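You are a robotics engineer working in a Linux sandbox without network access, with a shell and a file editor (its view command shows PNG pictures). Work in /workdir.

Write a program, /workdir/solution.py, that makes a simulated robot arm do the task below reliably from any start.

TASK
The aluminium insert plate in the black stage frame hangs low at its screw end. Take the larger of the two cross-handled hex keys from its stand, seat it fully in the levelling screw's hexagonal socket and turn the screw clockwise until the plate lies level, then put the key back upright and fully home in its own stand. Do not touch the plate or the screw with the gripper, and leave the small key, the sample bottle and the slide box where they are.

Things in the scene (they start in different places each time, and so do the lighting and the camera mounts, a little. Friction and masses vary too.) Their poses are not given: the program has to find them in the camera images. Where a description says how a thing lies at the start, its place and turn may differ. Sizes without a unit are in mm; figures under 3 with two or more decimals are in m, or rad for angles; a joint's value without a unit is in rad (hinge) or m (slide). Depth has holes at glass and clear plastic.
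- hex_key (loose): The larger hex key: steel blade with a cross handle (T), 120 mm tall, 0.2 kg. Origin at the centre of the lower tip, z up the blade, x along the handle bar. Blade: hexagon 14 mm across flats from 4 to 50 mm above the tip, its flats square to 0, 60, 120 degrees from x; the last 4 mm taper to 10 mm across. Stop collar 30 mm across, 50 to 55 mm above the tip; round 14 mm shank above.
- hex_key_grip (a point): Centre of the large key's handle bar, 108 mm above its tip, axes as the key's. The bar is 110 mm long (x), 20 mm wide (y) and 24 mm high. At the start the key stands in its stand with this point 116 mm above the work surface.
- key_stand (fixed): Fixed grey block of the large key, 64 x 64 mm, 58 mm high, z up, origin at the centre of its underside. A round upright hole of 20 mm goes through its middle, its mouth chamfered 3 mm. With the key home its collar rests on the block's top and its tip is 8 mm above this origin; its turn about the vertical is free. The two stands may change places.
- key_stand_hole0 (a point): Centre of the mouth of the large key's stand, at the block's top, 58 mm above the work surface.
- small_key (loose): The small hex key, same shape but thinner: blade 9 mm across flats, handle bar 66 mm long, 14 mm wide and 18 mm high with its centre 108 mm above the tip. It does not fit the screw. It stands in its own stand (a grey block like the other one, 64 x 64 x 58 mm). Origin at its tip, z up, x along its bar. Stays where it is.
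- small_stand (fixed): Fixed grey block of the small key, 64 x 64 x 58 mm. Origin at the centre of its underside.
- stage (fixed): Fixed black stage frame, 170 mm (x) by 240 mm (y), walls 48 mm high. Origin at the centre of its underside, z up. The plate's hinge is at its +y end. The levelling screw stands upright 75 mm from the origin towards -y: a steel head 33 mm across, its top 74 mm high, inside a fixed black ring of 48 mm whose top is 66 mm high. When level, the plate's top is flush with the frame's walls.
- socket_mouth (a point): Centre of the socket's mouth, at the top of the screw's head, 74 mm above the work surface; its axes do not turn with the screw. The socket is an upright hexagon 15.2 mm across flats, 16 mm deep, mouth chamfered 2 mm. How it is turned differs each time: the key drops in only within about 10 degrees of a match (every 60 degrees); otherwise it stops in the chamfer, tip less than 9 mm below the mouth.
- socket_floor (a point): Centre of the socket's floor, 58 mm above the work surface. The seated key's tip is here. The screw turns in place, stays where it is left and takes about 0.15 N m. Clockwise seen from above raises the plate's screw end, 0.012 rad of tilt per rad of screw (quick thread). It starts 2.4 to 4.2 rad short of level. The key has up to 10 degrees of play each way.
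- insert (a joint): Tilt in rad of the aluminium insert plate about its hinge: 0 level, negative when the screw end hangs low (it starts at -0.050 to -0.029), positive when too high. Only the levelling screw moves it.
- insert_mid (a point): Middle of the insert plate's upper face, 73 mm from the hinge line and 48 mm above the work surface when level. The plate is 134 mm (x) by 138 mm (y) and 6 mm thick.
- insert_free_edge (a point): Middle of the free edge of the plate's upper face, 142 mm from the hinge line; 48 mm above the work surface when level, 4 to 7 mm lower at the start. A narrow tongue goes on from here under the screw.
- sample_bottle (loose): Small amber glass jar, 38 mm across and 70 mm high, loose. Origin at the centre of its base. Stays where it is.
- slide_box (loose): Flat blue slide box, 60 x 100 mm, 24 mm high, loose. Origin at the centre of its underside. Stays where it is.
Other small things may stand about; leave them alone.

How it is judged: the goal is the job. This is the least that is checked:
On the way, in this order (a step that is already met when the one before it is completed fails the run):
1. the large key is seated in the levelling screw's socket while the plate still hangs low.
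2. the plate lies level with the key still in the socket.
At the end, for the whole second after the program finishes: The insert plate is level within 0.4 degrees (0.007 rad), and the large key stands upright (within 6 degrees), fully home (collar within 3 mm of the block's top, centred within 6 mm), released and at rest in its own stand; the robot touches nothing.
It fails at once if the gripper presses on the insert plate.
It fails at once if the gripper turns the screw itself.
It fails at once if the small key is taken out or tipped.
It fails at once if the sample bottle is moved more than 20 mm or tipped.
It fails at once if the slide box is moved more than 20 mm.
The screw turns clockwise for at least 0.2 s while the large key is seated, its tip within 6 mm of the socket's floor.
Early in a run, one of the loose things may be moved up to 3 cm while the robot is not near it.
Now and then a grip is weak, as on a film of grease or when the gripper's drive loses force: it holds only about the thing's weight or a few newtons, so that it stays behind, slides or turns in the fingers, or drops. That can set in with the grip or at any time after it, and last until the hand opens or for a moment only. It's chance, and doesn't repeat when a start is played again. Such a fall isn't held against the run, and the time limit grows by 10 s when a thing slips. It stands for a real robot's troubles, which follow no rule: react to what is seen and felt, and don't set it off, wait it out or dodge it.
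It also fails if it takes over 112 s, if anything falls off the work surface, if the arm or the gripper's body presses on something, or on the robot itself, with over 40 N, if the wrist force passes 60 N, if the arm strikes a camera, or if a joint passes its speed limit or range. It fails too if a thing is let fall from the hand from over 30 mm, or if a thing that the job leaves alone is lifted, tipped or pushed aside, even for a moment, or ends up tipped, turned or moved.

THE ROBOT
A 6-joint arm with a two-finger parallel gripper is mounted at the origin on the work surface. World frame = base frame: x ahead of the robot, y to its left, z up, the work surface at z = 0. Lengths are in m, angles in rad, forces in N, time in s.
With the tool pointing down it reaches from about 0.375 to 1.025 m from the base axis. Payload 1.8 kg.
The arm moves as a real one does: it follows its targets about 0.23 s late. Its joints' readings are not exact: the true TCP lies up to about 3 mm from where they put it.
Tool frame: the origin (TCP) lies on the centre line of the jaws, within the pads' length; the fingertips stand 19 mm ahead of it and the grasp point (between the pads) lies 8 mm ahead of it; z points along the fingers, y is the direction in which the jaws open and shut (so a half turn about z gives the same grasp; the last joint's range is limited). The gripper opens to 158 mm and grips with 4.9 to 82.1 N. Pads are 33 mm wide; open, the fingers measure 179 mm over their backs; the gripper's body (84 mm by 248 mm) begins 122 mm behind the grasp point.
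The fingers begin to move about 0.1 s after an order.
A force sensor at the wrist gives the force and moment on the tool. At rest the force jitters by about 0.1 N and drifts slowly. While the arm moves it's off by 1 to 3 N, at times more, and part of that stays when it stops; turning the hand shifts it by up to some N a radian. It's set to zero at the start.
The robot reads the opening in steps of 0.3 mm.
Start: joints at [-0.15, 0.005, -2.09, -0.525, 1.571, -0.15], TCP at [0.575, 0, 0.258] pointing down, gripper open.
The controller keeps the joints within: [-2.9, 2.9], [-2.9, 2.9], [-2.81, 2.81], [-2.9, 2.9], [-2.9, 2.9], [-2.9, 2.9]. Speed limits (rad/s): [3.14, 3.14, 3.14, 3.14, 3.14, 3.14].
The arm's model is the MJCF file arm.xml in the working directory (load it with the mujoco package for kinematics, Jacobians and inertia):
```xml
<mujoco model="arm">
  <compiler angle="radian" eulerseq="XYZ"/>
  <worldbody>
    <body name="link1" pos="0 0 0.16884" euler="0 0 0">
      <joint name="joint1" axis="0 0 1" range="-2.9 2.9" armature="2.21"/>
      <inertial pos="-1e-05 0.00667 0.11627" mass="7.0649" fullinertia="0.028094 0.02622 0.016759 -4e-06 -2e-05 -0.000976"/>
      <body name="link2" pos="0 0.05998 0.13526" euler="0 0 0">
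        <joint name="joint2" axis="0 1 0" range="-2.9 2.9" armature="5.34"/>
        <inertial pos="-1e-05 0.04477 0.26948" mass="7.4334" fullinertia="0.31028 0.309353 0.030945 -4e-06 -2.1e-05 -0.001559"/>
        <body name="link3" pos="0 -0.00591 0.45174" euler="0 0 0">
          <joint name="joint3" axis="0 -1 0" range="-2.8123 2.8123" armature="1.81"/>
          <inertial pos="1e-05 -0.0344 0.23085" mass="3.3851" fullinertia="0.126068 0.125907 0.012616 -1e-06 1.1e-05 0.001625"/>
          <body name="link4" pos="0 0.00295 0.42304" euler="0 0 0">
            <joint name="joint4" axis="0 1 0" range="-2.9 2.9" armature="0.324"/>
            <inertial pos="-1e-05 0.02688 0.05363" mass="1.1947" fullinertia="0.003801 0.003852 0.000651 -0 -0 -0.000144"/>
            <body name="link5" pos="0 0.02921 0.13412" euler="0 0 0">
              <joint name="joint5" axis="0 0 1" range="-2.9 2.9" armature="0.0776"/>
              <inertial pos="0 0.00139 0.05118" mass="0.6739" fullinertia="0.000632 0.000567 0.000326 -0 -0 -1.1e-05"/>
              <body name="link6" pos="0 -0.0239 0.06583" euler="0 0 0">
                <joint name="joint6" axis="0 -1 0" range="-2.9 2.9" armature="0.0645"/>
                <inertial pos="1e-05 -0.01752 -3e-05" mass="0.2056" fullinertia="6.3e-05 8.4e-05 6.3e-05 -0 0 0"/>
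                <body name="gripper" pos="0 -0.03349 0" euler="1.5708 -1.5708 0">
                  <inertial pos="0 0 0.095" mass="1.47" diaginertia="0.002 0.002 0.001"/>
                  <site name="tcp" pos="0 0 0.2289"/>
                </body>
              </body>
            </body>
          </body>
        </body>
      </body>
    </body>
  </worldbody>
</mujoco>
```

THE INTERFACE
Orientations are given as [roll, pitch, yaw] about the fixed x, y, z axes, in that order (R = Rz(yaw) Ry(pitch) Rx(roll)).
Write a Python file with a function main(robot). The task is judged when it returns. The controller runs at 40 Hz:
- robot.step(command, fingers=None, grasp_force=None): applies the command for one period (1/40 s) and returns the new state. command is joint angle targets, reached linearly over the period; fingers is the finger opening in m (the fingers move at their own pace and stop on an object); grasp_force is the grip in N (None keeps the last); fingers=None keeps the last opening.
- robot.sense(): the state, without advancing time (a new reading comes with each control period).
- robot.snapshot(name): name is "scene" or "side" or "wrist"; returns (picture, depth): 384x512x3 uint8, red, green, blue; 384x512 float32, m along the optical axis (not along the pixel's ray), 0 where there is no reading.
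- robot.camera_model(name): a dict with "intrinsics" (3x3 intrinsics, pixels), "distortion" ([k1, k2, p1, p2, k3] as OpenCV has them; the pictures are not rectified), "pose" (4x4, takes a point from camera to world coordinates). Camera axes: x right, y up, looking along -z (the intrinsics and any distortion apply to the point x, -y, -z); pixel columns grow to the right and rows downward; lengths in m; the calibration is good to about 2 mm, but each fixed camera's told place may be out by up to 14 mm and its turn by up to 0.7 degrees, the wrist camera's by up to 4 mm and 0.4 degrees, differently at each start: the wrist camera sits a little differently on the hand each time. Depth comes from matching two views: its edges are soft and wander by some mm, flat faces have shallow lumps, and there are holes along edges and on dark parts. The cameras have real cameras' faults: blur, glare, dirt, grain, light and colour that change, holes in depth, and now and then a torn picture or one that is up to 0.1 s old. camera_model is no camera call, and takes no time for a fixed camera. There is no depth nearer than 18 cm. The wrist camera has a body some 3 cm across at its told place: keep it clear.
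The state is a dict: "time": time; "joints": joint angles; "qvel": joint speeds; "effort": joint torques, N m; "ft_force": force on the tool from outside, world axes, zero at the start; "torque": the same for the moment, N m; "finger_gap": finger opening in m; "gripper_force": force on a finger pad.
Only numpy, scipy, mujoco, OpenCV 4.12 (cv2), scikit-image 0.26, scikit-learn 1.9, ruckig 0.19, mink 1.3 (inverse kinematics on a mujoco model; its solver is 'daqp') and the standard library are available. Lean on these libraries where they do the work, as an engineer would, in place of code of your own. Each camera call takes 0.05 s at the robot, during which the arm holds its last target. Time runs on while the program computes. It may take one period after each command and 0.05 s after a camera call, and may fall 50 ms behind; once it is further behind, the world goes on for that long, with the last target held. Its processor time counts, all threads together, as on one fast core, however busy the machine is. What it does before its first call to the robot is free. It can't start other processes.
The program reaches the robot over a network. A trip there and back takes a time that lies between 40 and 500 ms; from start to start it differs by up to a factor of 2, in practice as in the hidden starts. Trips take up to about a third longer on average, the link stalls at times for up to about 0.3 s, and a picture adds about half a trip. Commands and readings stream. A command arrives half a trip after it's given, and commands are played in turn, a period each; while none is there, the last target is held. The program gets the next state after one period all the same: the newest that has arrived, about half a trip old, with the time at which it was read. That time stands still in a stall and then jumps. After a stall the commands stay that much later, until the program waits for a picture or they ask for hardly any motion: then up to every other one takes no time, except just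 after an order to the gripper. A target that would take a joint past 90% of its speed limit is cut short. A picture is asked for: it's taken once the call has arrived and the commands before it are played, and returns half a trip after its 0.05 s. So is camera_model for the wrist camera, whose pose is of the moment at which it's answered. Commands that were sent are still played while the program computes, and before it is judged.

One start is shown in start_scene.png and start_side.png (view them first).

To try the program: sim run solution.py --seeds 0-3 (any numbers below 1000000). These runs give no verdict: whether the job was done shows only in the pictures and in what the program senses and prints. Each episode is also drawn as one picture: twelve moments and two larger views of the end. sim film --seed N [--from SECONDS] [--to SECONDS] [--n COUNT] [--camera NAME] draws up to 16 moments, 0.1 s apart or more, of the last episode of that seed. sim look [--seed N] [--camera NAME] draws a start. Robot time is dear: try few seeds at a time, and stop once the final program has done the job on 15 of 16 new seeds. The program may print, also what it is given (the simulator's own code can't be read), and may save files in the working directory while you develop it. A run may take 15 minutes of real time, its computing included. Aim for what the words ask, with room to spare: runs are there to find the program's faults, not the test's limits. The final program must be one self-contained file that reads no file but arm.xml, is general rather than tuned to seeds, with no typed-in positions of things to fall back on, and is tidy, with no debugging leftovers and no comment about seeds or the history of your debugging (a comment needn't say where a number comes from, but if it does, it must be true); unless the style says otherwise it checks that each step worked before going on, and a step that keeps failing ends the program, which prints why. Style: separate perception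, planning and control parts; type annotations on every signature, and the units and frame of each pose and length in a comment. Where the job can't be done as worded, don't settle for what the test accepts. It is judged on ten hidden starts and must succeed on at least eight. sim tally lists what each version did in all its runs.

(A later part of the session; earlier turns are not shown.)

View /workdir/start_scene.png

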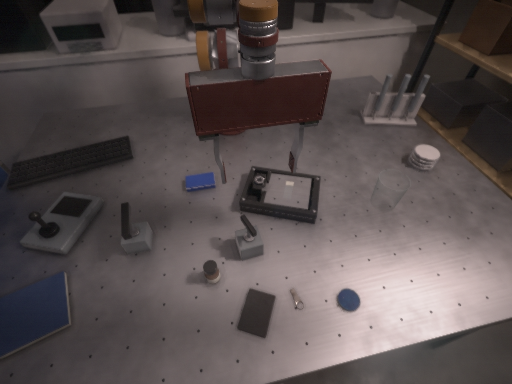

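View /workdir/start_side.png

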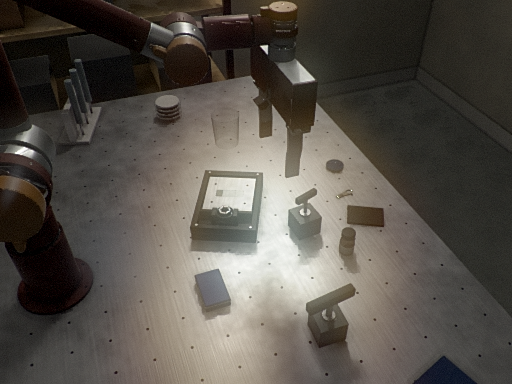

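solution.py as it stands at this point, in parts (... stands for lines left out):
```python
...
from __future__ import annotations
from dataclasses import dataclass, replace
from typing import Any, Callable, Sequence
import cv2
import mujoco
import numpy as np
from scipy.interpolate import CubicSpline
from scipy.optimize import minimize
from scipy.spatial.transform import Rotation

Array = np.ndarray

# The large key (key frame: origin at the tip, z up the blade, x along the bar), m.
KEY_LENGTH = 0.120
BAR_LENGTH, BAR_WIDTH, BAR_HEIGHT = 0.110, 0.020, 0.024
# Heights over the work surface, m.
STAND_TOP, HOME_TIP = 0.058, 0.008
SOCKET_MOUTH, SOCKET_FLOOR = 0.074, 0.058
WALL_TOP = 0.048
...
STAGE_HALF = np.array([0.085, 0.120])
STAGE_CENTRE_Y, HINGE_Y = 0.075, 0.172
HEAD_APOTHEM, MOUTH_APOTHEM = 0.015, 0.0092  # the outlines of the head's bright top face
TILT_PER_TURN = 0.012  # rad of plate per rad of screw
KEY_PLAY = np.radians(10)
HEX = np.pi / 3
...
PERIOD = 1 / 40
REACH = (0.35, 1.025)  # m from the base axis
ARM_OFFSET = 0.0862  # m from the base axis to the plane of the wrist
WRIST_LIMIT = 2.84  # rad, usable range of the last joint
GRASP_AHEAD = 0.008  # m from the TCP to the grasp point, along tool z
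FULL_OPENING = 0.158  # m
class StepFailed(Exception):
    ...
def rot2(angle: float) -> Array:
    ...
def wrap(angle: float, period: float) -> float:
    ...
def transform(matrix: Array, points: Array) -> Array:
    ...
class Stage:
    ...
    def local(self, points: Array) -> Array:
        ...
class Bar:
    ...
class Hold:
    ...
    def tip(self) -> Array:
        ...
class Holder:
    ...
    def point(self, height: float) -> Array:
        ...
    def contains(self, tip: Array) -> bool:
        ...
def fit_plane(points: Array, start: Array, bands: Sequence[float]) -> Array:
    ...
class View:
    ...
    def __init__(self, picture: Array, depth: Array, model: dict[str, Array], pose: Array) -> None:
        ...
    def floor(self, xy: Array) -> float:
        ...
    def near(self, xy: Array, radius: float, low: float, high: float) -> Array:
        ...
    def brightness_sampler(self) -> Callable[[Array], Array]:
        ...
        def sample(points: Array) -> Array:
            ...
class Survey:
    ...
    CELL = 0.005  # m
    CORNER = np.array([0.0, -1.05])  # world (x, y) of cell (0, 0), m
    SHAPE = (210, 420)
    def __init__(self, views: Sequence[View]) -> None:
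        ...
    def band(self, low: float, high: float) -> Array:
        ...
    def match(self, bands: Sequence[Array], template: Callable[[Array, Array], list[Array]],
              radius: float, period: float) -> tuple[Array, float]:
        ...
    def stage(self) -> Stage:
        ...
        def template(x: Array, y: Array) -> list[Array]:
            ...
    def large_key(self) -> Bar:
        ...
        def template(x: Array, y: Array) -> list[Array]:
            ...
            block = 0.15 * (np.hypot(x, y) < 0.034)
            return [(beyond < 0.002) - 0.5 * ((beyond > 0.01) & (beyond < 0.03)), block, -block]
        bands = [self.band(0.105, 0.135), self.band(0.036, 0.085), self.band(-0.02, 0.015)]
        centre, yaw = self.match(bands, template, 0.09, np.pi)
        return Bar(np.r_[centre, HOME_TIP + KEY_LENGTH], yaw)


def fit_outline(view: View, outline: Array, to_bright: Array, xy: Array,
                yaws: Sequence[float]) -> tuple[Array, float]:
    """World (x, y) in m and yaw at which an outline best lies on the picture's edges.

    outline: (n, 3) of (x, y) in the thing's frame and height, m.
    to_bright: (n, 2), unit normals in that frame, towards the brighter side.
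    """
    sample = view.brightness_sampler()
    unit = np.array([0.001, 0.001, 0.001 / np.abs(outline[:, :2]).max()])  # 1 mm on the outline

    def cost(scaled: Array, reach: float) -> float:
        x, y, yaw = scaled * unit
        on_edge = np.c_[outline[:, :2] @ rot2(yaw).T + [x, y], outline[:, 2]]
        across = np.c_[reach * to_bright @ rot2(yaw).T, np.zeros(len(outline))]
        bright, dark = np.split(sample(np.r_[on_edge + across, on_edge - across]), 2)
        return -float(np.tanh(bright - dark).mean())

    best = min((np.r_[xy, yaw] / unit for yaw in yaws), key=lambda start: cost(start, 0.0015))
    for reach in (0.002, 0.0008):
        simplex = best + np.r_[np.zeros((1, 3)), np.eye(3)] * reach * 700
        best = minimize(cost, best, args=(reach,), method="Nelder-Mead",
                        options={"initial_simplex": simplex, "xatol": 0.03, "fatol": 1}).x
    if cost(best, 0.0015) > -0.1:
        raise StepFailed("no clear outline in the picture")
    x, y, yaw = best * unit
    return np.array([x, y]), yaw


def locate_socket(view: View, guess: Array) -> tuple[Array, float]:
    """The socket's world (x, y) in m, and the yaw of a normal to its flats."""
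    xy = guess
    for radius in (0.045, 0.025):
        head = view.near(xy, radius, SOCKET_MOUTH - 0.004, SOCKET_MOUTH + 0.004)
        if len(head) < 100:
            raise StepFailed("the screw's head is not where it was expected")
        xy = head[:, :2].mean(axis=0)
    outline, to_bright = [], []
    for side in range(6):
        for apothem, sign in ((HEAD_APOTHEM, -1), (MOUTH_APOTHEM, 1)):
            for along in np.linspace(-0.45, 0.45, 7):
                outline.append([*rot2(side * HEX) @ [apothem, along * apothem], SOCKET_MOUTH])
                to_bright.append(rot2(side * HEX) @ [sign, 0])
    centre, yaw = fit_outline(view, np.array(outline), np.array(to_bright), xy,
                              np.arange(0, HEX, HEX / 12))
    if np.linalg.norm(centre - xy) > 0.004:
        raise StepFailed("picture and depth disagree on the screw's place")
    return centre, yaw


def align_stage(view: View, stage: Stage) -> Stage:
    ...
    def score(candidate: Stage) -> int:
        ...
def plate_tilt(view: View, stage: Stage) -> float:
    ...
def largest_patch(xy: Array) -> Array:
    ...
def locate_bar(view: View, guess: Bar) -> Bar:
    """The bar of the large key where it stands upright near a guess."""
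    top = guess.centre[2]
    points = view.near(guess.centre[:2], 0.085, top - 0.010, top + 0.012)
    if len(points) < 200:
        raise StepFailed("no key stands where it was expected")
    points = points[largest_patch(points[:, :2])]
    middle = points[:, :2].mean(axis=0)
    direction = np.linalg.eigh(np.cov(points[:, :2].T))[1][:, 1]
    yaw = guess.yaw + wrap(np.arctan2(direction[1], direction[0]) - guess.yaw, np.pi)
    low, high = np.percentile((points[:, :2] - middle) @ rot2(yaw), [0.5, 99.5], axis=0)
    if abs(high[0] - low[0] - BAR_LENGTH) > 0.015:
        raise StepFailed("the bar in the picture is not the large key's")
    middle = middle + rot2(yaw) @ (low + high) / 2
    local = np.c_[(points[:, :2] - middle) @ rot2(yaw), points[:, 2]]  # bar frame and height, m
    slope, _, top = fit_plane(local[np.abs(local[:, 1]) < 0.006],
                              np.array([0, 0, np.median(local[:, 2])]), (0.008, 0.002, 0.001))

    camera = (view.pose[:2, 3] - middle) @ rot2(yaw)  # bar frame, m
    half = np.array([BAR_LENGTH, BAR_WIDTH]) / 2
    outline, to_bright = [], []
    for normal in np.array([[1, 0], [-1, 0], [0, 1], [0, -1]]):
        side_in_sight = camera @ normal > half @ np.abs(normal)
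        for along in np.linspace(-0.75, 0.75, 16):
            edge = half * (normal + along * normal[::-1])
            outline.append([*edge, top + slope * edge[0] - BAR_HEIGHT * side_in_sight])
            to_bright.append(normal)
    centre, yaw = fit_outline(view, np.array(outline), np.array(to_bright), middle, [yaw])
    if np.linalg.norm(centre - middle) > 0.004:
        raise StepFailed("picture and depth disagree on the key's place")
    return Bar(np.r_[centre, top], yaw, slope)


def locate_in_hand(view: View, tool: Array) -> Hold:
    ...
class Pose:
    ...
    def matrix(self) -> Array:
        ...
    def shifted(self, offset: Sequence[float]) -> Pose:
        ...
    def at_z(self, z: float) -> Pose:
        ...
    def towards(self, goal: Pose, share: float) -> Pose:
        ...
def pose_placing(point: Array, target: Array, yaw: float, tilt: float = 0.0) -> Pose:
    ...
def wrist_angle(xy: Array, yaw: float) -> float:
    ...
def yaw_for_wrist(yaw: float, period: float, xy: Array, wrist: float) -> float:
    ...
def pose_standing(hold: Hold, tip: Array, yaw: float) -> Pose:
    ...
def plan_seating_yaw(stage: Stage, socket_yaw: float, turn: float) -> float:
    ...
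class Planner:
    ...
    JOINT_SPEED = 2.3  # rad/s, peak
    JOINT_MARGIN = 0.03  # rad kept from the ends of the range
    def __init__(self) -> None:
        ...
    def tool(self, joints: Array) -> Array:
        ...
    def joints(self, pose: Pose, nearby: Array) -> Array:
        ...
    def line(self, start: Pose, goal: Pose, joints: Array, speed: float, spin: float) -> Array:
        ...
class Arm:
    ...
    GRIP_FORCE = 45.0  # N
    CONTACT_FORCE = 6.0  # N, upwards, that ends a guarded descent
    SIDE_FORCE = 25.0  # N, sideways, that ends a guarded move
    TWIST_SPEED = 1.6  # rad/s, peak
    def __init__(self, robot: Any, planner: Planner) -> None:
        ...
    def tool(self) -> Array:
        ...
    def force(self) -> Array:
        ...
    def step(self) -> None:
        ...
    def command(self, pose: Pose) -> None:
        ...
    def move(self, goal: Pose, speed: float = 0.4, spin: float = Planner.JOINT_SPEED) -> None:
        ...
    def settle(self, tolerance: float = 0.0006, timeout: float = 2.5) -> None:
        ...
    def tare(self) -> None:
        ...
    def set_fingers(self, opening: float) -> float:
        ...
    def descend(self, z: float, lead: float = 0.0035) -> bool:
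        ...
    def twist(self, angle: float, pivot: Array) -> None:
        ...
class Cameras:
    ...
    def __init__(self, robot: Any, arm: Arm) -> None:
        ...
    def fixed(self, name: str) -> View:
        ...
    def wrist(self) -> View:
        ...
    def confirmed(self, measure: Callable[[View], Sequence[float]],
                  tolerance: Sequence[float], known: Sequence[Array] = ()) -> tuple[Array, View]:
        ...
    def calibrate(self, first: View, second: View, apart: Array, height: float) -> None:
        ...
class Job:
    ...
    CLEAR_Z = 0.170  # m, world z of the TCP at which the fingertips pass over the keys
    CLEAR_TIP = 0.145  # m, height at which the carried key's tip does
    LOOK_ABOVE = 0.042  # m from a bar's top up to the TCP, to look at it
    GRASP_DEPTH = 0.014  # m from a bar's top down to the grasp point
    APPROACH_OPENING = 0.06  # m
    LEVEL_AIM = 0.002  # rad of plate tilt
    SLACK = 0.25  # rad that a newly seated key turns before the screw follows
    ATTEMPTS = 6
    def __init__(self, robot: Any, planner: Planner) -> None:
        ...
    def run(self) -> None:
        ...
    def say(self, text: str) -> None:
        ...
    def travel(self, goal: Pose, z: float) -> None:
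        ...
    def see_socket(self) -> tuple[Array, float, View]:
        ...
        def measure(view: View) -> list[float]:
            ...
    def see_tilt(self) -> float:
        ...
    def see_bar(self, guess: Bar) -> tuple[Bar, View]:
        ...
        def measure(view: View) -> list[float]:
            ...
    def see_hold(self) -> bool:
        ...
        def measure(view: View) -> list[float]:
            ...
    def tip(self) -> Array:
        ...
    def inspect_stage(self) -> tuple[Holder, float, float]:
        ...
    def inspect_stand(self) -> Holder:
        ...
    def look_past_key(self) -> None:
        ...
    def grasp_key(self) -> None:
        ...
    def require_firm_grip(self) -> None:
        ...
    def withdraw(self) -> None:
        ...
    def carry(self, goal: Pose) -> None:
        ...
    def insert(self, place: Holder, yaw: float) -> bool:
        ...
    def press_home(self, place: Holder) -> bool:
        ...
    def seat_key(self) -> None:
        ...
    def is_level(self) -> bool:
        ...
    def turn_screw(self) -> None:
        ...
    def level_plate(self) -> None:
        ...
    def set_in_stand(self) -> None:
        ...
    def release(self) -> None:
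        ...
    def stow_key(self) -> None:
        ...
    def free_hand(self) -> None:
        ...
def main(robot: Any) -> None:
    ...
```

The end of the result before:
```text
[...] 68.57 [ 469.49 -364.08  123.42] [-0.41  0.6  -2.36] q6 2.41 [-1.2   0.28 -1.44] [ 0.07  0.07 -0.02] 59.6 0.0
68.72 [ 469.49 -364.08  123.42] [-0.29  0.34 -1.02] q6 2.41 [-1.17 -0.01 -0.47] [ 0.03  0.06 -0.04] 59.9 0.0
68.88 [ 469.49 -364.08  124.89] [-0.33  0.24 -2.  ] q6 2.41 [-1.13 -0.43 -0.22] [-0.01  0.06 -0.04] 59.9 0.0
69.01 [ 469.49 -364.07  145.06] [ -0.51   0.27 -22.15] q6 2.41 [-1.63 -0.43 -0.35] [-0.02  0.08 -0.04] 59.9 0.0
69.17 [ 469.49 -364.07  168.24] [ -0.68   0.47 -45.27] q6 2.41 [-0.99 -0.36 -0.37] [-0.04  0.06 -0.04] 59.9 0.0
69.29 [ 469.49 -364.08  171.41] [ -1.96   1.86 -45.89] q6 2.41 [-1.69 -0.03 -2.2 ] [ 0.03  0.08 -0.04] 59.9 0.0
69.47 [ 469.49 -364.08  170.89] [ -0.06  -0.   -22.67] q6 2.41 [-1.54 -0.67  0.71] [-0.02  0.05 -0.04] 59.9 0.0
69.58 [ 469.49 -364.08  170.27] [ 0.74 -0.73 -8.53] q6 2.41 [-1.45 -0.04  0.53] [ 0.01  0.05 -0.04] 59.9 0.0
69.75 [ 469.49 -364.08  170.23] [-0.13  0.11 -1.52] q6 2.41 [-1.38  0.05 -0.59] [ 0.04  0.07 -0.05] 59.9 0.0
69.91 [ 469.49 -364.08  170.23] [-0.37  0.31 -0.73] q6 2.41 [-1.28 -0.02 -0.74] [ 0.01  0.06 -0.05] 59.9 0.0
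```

```bash
cd /workdir; cat > t7.py <<'E'
from solution import *
import pickle
np.set_printoptions(precision=2,suppress=True,linewidth=200)
P=Planner();tiles=[]
for f,ts in (('21480',(12.3,15.7,20.3,62.7,65.6)),('12352',(13.1,16.6,35.8,68,70.8))):
    o=pickle.load(open(f'data/r_{f}.pkl','rb'));r=[]
    for t in ts:
        s=min(o['shots'],key=lambda s:abs(s['s']['time']-t));T=P.tool(s['s']['joints']);V=View(s['im'],s['d'],o['model'],T@o['mount'])
        L=transform(np.linalg.inv(T),V.world);k=(abs(L[:,0])<.04)&(abs(L[:,1])<.012)&(L[:,2]<.06)&(L[:,2]>-.02);z=np.median(L[k,2])
        Y,X=np.meshgrid(np.arange(-.03,.03,.0002),np.arange(.075,-.075,-.0002));W=transform(V.levelling@T,np.dstack([X,Y,X*0+z]).reshape(-1,3))
        sm=V.brightness_sampler();g=np.concatenate([sm(c) for c in np.array_split(W,10)]).reshape(X.shape);g=cv2.cvtColor(cv2.normalize(g,None,0,255,cv2.NORM_MINMAX).astype('u1'),cv2.COLOR_GRAY2BGR)
        cv2.rectangle(g,(100,100),(200,650),(0,0,255),1);r.append(g);print(f,s['s']['time'],T[:3,3]*1000,z*1000,s['s']['joints'][5])
    tiles.append(np.hstack(r))
cv2.imwrite('m.png',np.vstack(tiles))
E
python t7.py
```

View /workdir/m.png

```text
21480 12.35 [ 584.97 -330.04  169.99] 44.66308072657227 -0.6423337962724597
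21480 15.5417 [ 582.7  -337.53  120.76] -4.690963041650203 -0.7242138974837318
21480 20.3167 [541.66  18.43 260.16] -4.7721892528106995 -2.0127725803674625
21480 62.6833 [ 584.27 -338.9   120.59] -4.81793265095129 -0.7242100845000681
21480 65.6083 [ 582.67 -337.55  170.01] 44.73865863908957 -0.7242128584553448
12352 13.0833 [ 460.   -365.01  170.  ] 40.55183644162569 -0.8181226555784324
12352 16.6167 [ 469.46 -364.14  122.93] -6.687541980554309 -0.7317948870675055
12352 35.7333 [469.2  203.42 260.4 ] -6.774032372471817 -2.5424066451105136
12352 67.975 [ 470.56 -365.21  122.85] -6.741825758219896 2.409638073344386
12352 70.7583 [ 469.41 -364.1   170.19] 40.740289631930075 2.409819499870393
```

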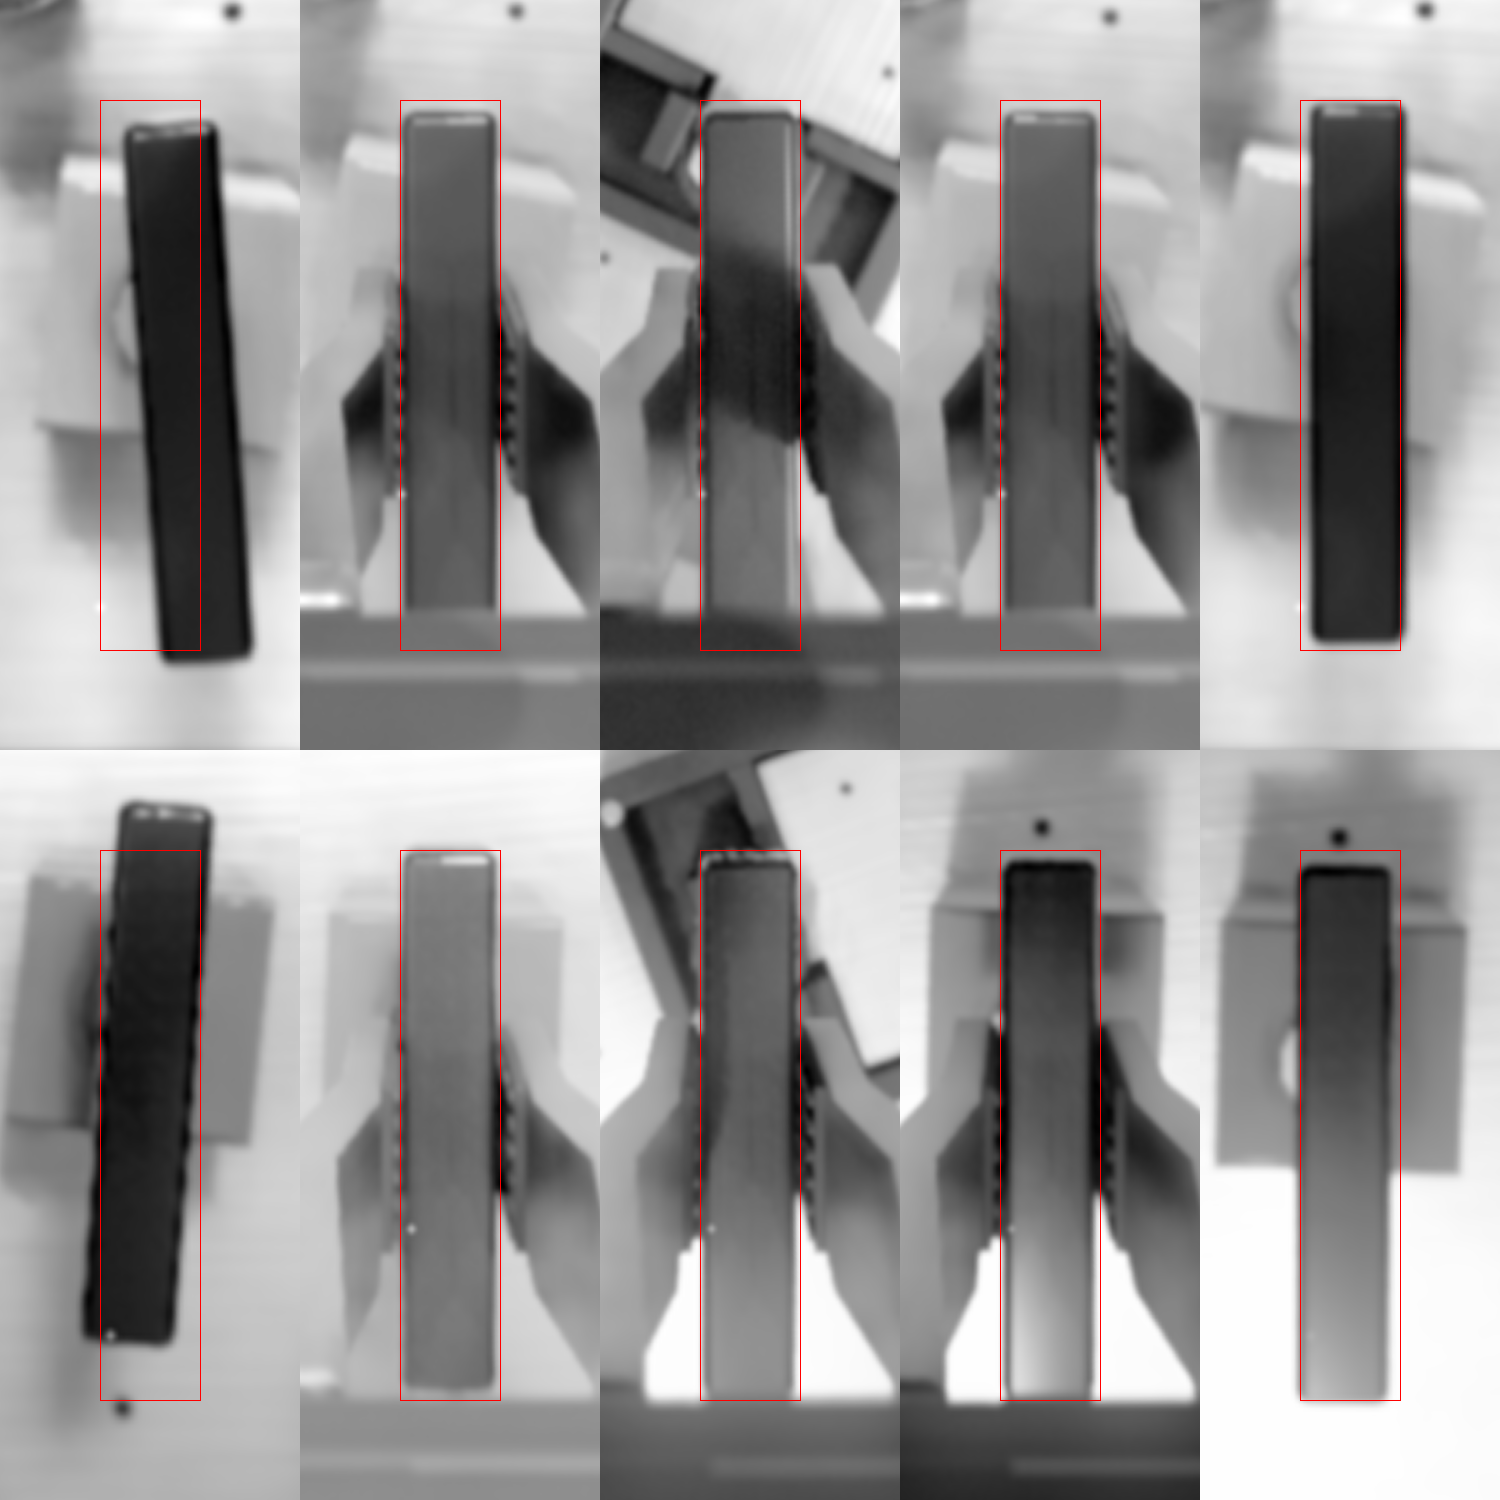

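```bash
cd /workdir; cat > edit2.py <<'E'
s=open('solution.py').read()
def rep(a,b,new):
    global s
    i=s.index(a);j=s.index(b,i) if b else len(s);s=s[:i]+new+s[j:]
rep('def fit_outline','def locate_socket','''def fit_outline(view: View, outline: Array, to_bright: Array, groups: Array, xy: Array,
                yaws: Sequence[float]) -> tuple[Array, float]:
    """World (x, y) in m and yaw at which an outline best lies on the picture's edges.

    outline: (n, 3) of (x, y) in the thing's frame and height, m.
    to_bright: (n, 2), unit normals in that frame, towards the brighter side.
    groups: (n,) of 0 or 1; each group may move along its normals, for blur and rounded edges.
    """
    sample = view.brightness_sampler()
    turn_per_mm = 0.001 / np.abs(outline[:, :2]).max()
    unit = np.array([0.001, 0.001, turn_per_mm, 0.001, 0.001])

    def cost(scaled: Array, reach: float) -> float:
        x, y, yaw, *growth = scaled * unit
        grown = outline[:, :2] + to_bright * np.take(growth, groups)[:, None]
        on_edge = np.c_[grown @ rot2(yaw).T + [x, y], outline[:, 2]]
        across = np.c_[reach * to_bright @ rot2(yaw).T, np.zeros(len(outline))]
        bright, dark = np.split(sample(np.r_[on_edge + across, on_edge - across]), 2)
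        return 0.005 * float(scaled[3:] @ scaled[3:]) - float(np.tanh(bright - dark).mean())

    best = min((np.r_[xy, yaw, 0, 0] / unit for yaw in yaws), key=lambda start: cost(start, 0.0015))
    for reach in (0.003, 0.0015, 0.0008):
        simplex = best + np.r_[np.zeros((1, 5)), np.eye(5)] * reach * 600
        best = minimize(cost, best, args=(reach,), method="Nelder-Mead",
                        options={"initial_simplex": simplex, "xatol": 0.05, "fatol": 1}).x
    if cost(best, 0.0015) > -0.1:
        raise StepFailed("no clear outline in the picture")
    if DEBUG: print(best[3:],cost(best,.0015),end=' ')
    return best[:2] * unit[:2], best[2] * unit[2]


''')
s=s.replace('''    outline, to_bright = [], []
    for side in range(6):''','''    outline, to_bright, groups = [], [], []
    for side in range(6):''').replace('''[sign, 0])
    centre, yaw = fit_outline(view, np.array(outline), np.array(to_bright), xy,
                              np.arange(0, HEX, HEX / 12))''','''[sign, 0])
                groups.append(int(sign > 0))
    centre, yaw = fit_outline(view, np.array(outline), np.array(to_bright), np.array(groups),
                              xy, np.arange(0, HEX, HEX / 12))''')
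s=s.replace('''    centre, yaw = fit_outline(view, np.array(outline), np.array(to_bright), middle, [yaw])''','''    to_bright = np.array(to_bright)
    centre, yaw = fit_outline(view, np.array(outline), to_bright, np.abs(to_bright[:, 1]), middle, [yaw])''')
s=s.replace("Array = np.ndarray\n","Array = np.ndarray\nDEBUG = False\n")
open('solution.py','w').write(s)
E
python edit2.py; cat > t8.py <<'E'
import solution
from solution import *
solution.DEBUG=True
import pickle,glob,time
np.set_printoptions(precision=2,suppress=True,linewidth=200)
P=Planner()
for f in sorted(glob.glob('data/v*')):
    o=pickle.load(open(f,'rb'));vs=o['views'];g=o['st'][1]+rot2(o['st'][2])@[0,-.075]
    C=Cameras.__new__(Cameras);C.mount=np.linalg.inv(P.tool(vs[0]['q2']))@vs[0]['m']['pose']
    mk=lambda v:View(v['im'],v['d'],v['m'],P.tool(v['q2'])@C.mount)
    a,b=mk(vs[0]),mk(vs[1]);C.calibrate(a,b,locate_socket(b,g)[0]-locate_socket(a,g)[0],.074);print()
    for v in vs[:5]: t=time.process_time();r=locate_socket(mk(v),g);print(r[0]*1000,np.degrees(r[1])%60,time.process_time()-t)
    B=[]
    for v in vs[5:]:B.append(locate_bar(mk(v),Bar(np.r_[o['ky'][1],.128],o['ky'][2])));print()
    m=(B[0].centre+B[1].centre)[:2]/2
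    print([((b.centre[:2]-m)@rot2(b.yaw)*1000) for b in B])
E
OMP_NUM_THREADS=1 python t8.py
```

```text
[-0.52 -0.23] -0.5614829236492527 [-0.6  -0.36] -0.5724743094402533 
[-0.59 -0.42] -0.5729074318924225 [544.02  34.  ] 33.851106883010196 0.060734716999999994
[-0.5  -0.18] -0.5607603528988673 [544.05  33.94] 33.80208861291295 0.055894938000000005
[-0.55 -0.23] -0.5619589253517735 [544.08  34.  ] 33.020721880612484 0.056583099000000026
[-0.52 -0.07] -0.5987594121609991 [543.91  33.87] 32.53695479128947 0.04759443199999991
[-0.48 -0.29] -0.6166243099165534 [544.01  33.64] 32.75610726800904 0.060979687000000005
[-1.07 -1.13] -0.527500847836587 
[-1.04 -1.11] -0.5602317573991914 
[-1.64 -0.71] -0.6145857897030733 
[array([ 0.11, -0.65]), array([-0.11,  0.65]), array([0.38, 0.37])]
[-0.71 -0.42] -0.507349887521716 [-0.79 -0.38] -0.6437023349693973 
[-0.8  -0.36] -0.643159059349252 [554.93 175.39] 52.39016423465132 0.05398356000000004
[-0.71 -0.38] -0.5070909010105716 [554.85 175.37] 53.64506366560157 0.055306308000000026
[-0.68 -0.4 ] -0.5080145831537918 [554.33 175.3 ] 53.66864233465929 0.05457908899999997
[-0.67 -0.37] -0.5405320181783271 [554.58 175.25] 53.37291518421578 0.058326427999999986
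[-0.6  -0.22] -0.7016682288522662 [554.98 175.02] 52.770988104837365 0.051287709999999986
[-0.99 -1.08] -0.5946441890626055 
[-0.99 -0.75] -0.5257535350840641 
[-1.75 -0.43] -0.5468737117657124 
[array([ 0.02, -0.43]), array([-0.02,  0.43]), array([0.24, 0.34])]
[-0.73 -0.37] -0.6088966243315188 [-0.68 -0.3 ] -0.556197242019231 
[-0.68 -0.34] -0.5564413372926306 [604.84  85.3 ] 15.407683795108948 0.046309592000000066
[-0.7  -0.38] -0.6100369452245218 [604.81  85.31] 15.807388648178513 0.047790892000000085
[-0.72 -0.34] -0.6101062681310487 [604.9  85.4] 15.640362813372619 0.04850456100000011
[-0.71 -0.28] -0.6304458303277881 [604.63  85.44] 14.319157433119551 0.05117408999999995
[-0.63 -0.3 ] -0.5813470400183016 [604.62  85.3 ] 15.513649496051706 0.047271512000000016
[-1.2  -3.25] -0.6462817105332546 
[-1.21 -1.13] -0.6345204543224289 
[-1.66 -0.57] -0.5235516433121739 
[array([-0.08,  0.48]), array([ 0.08, -0.48]), array([ 0.18, -1.11])]
```

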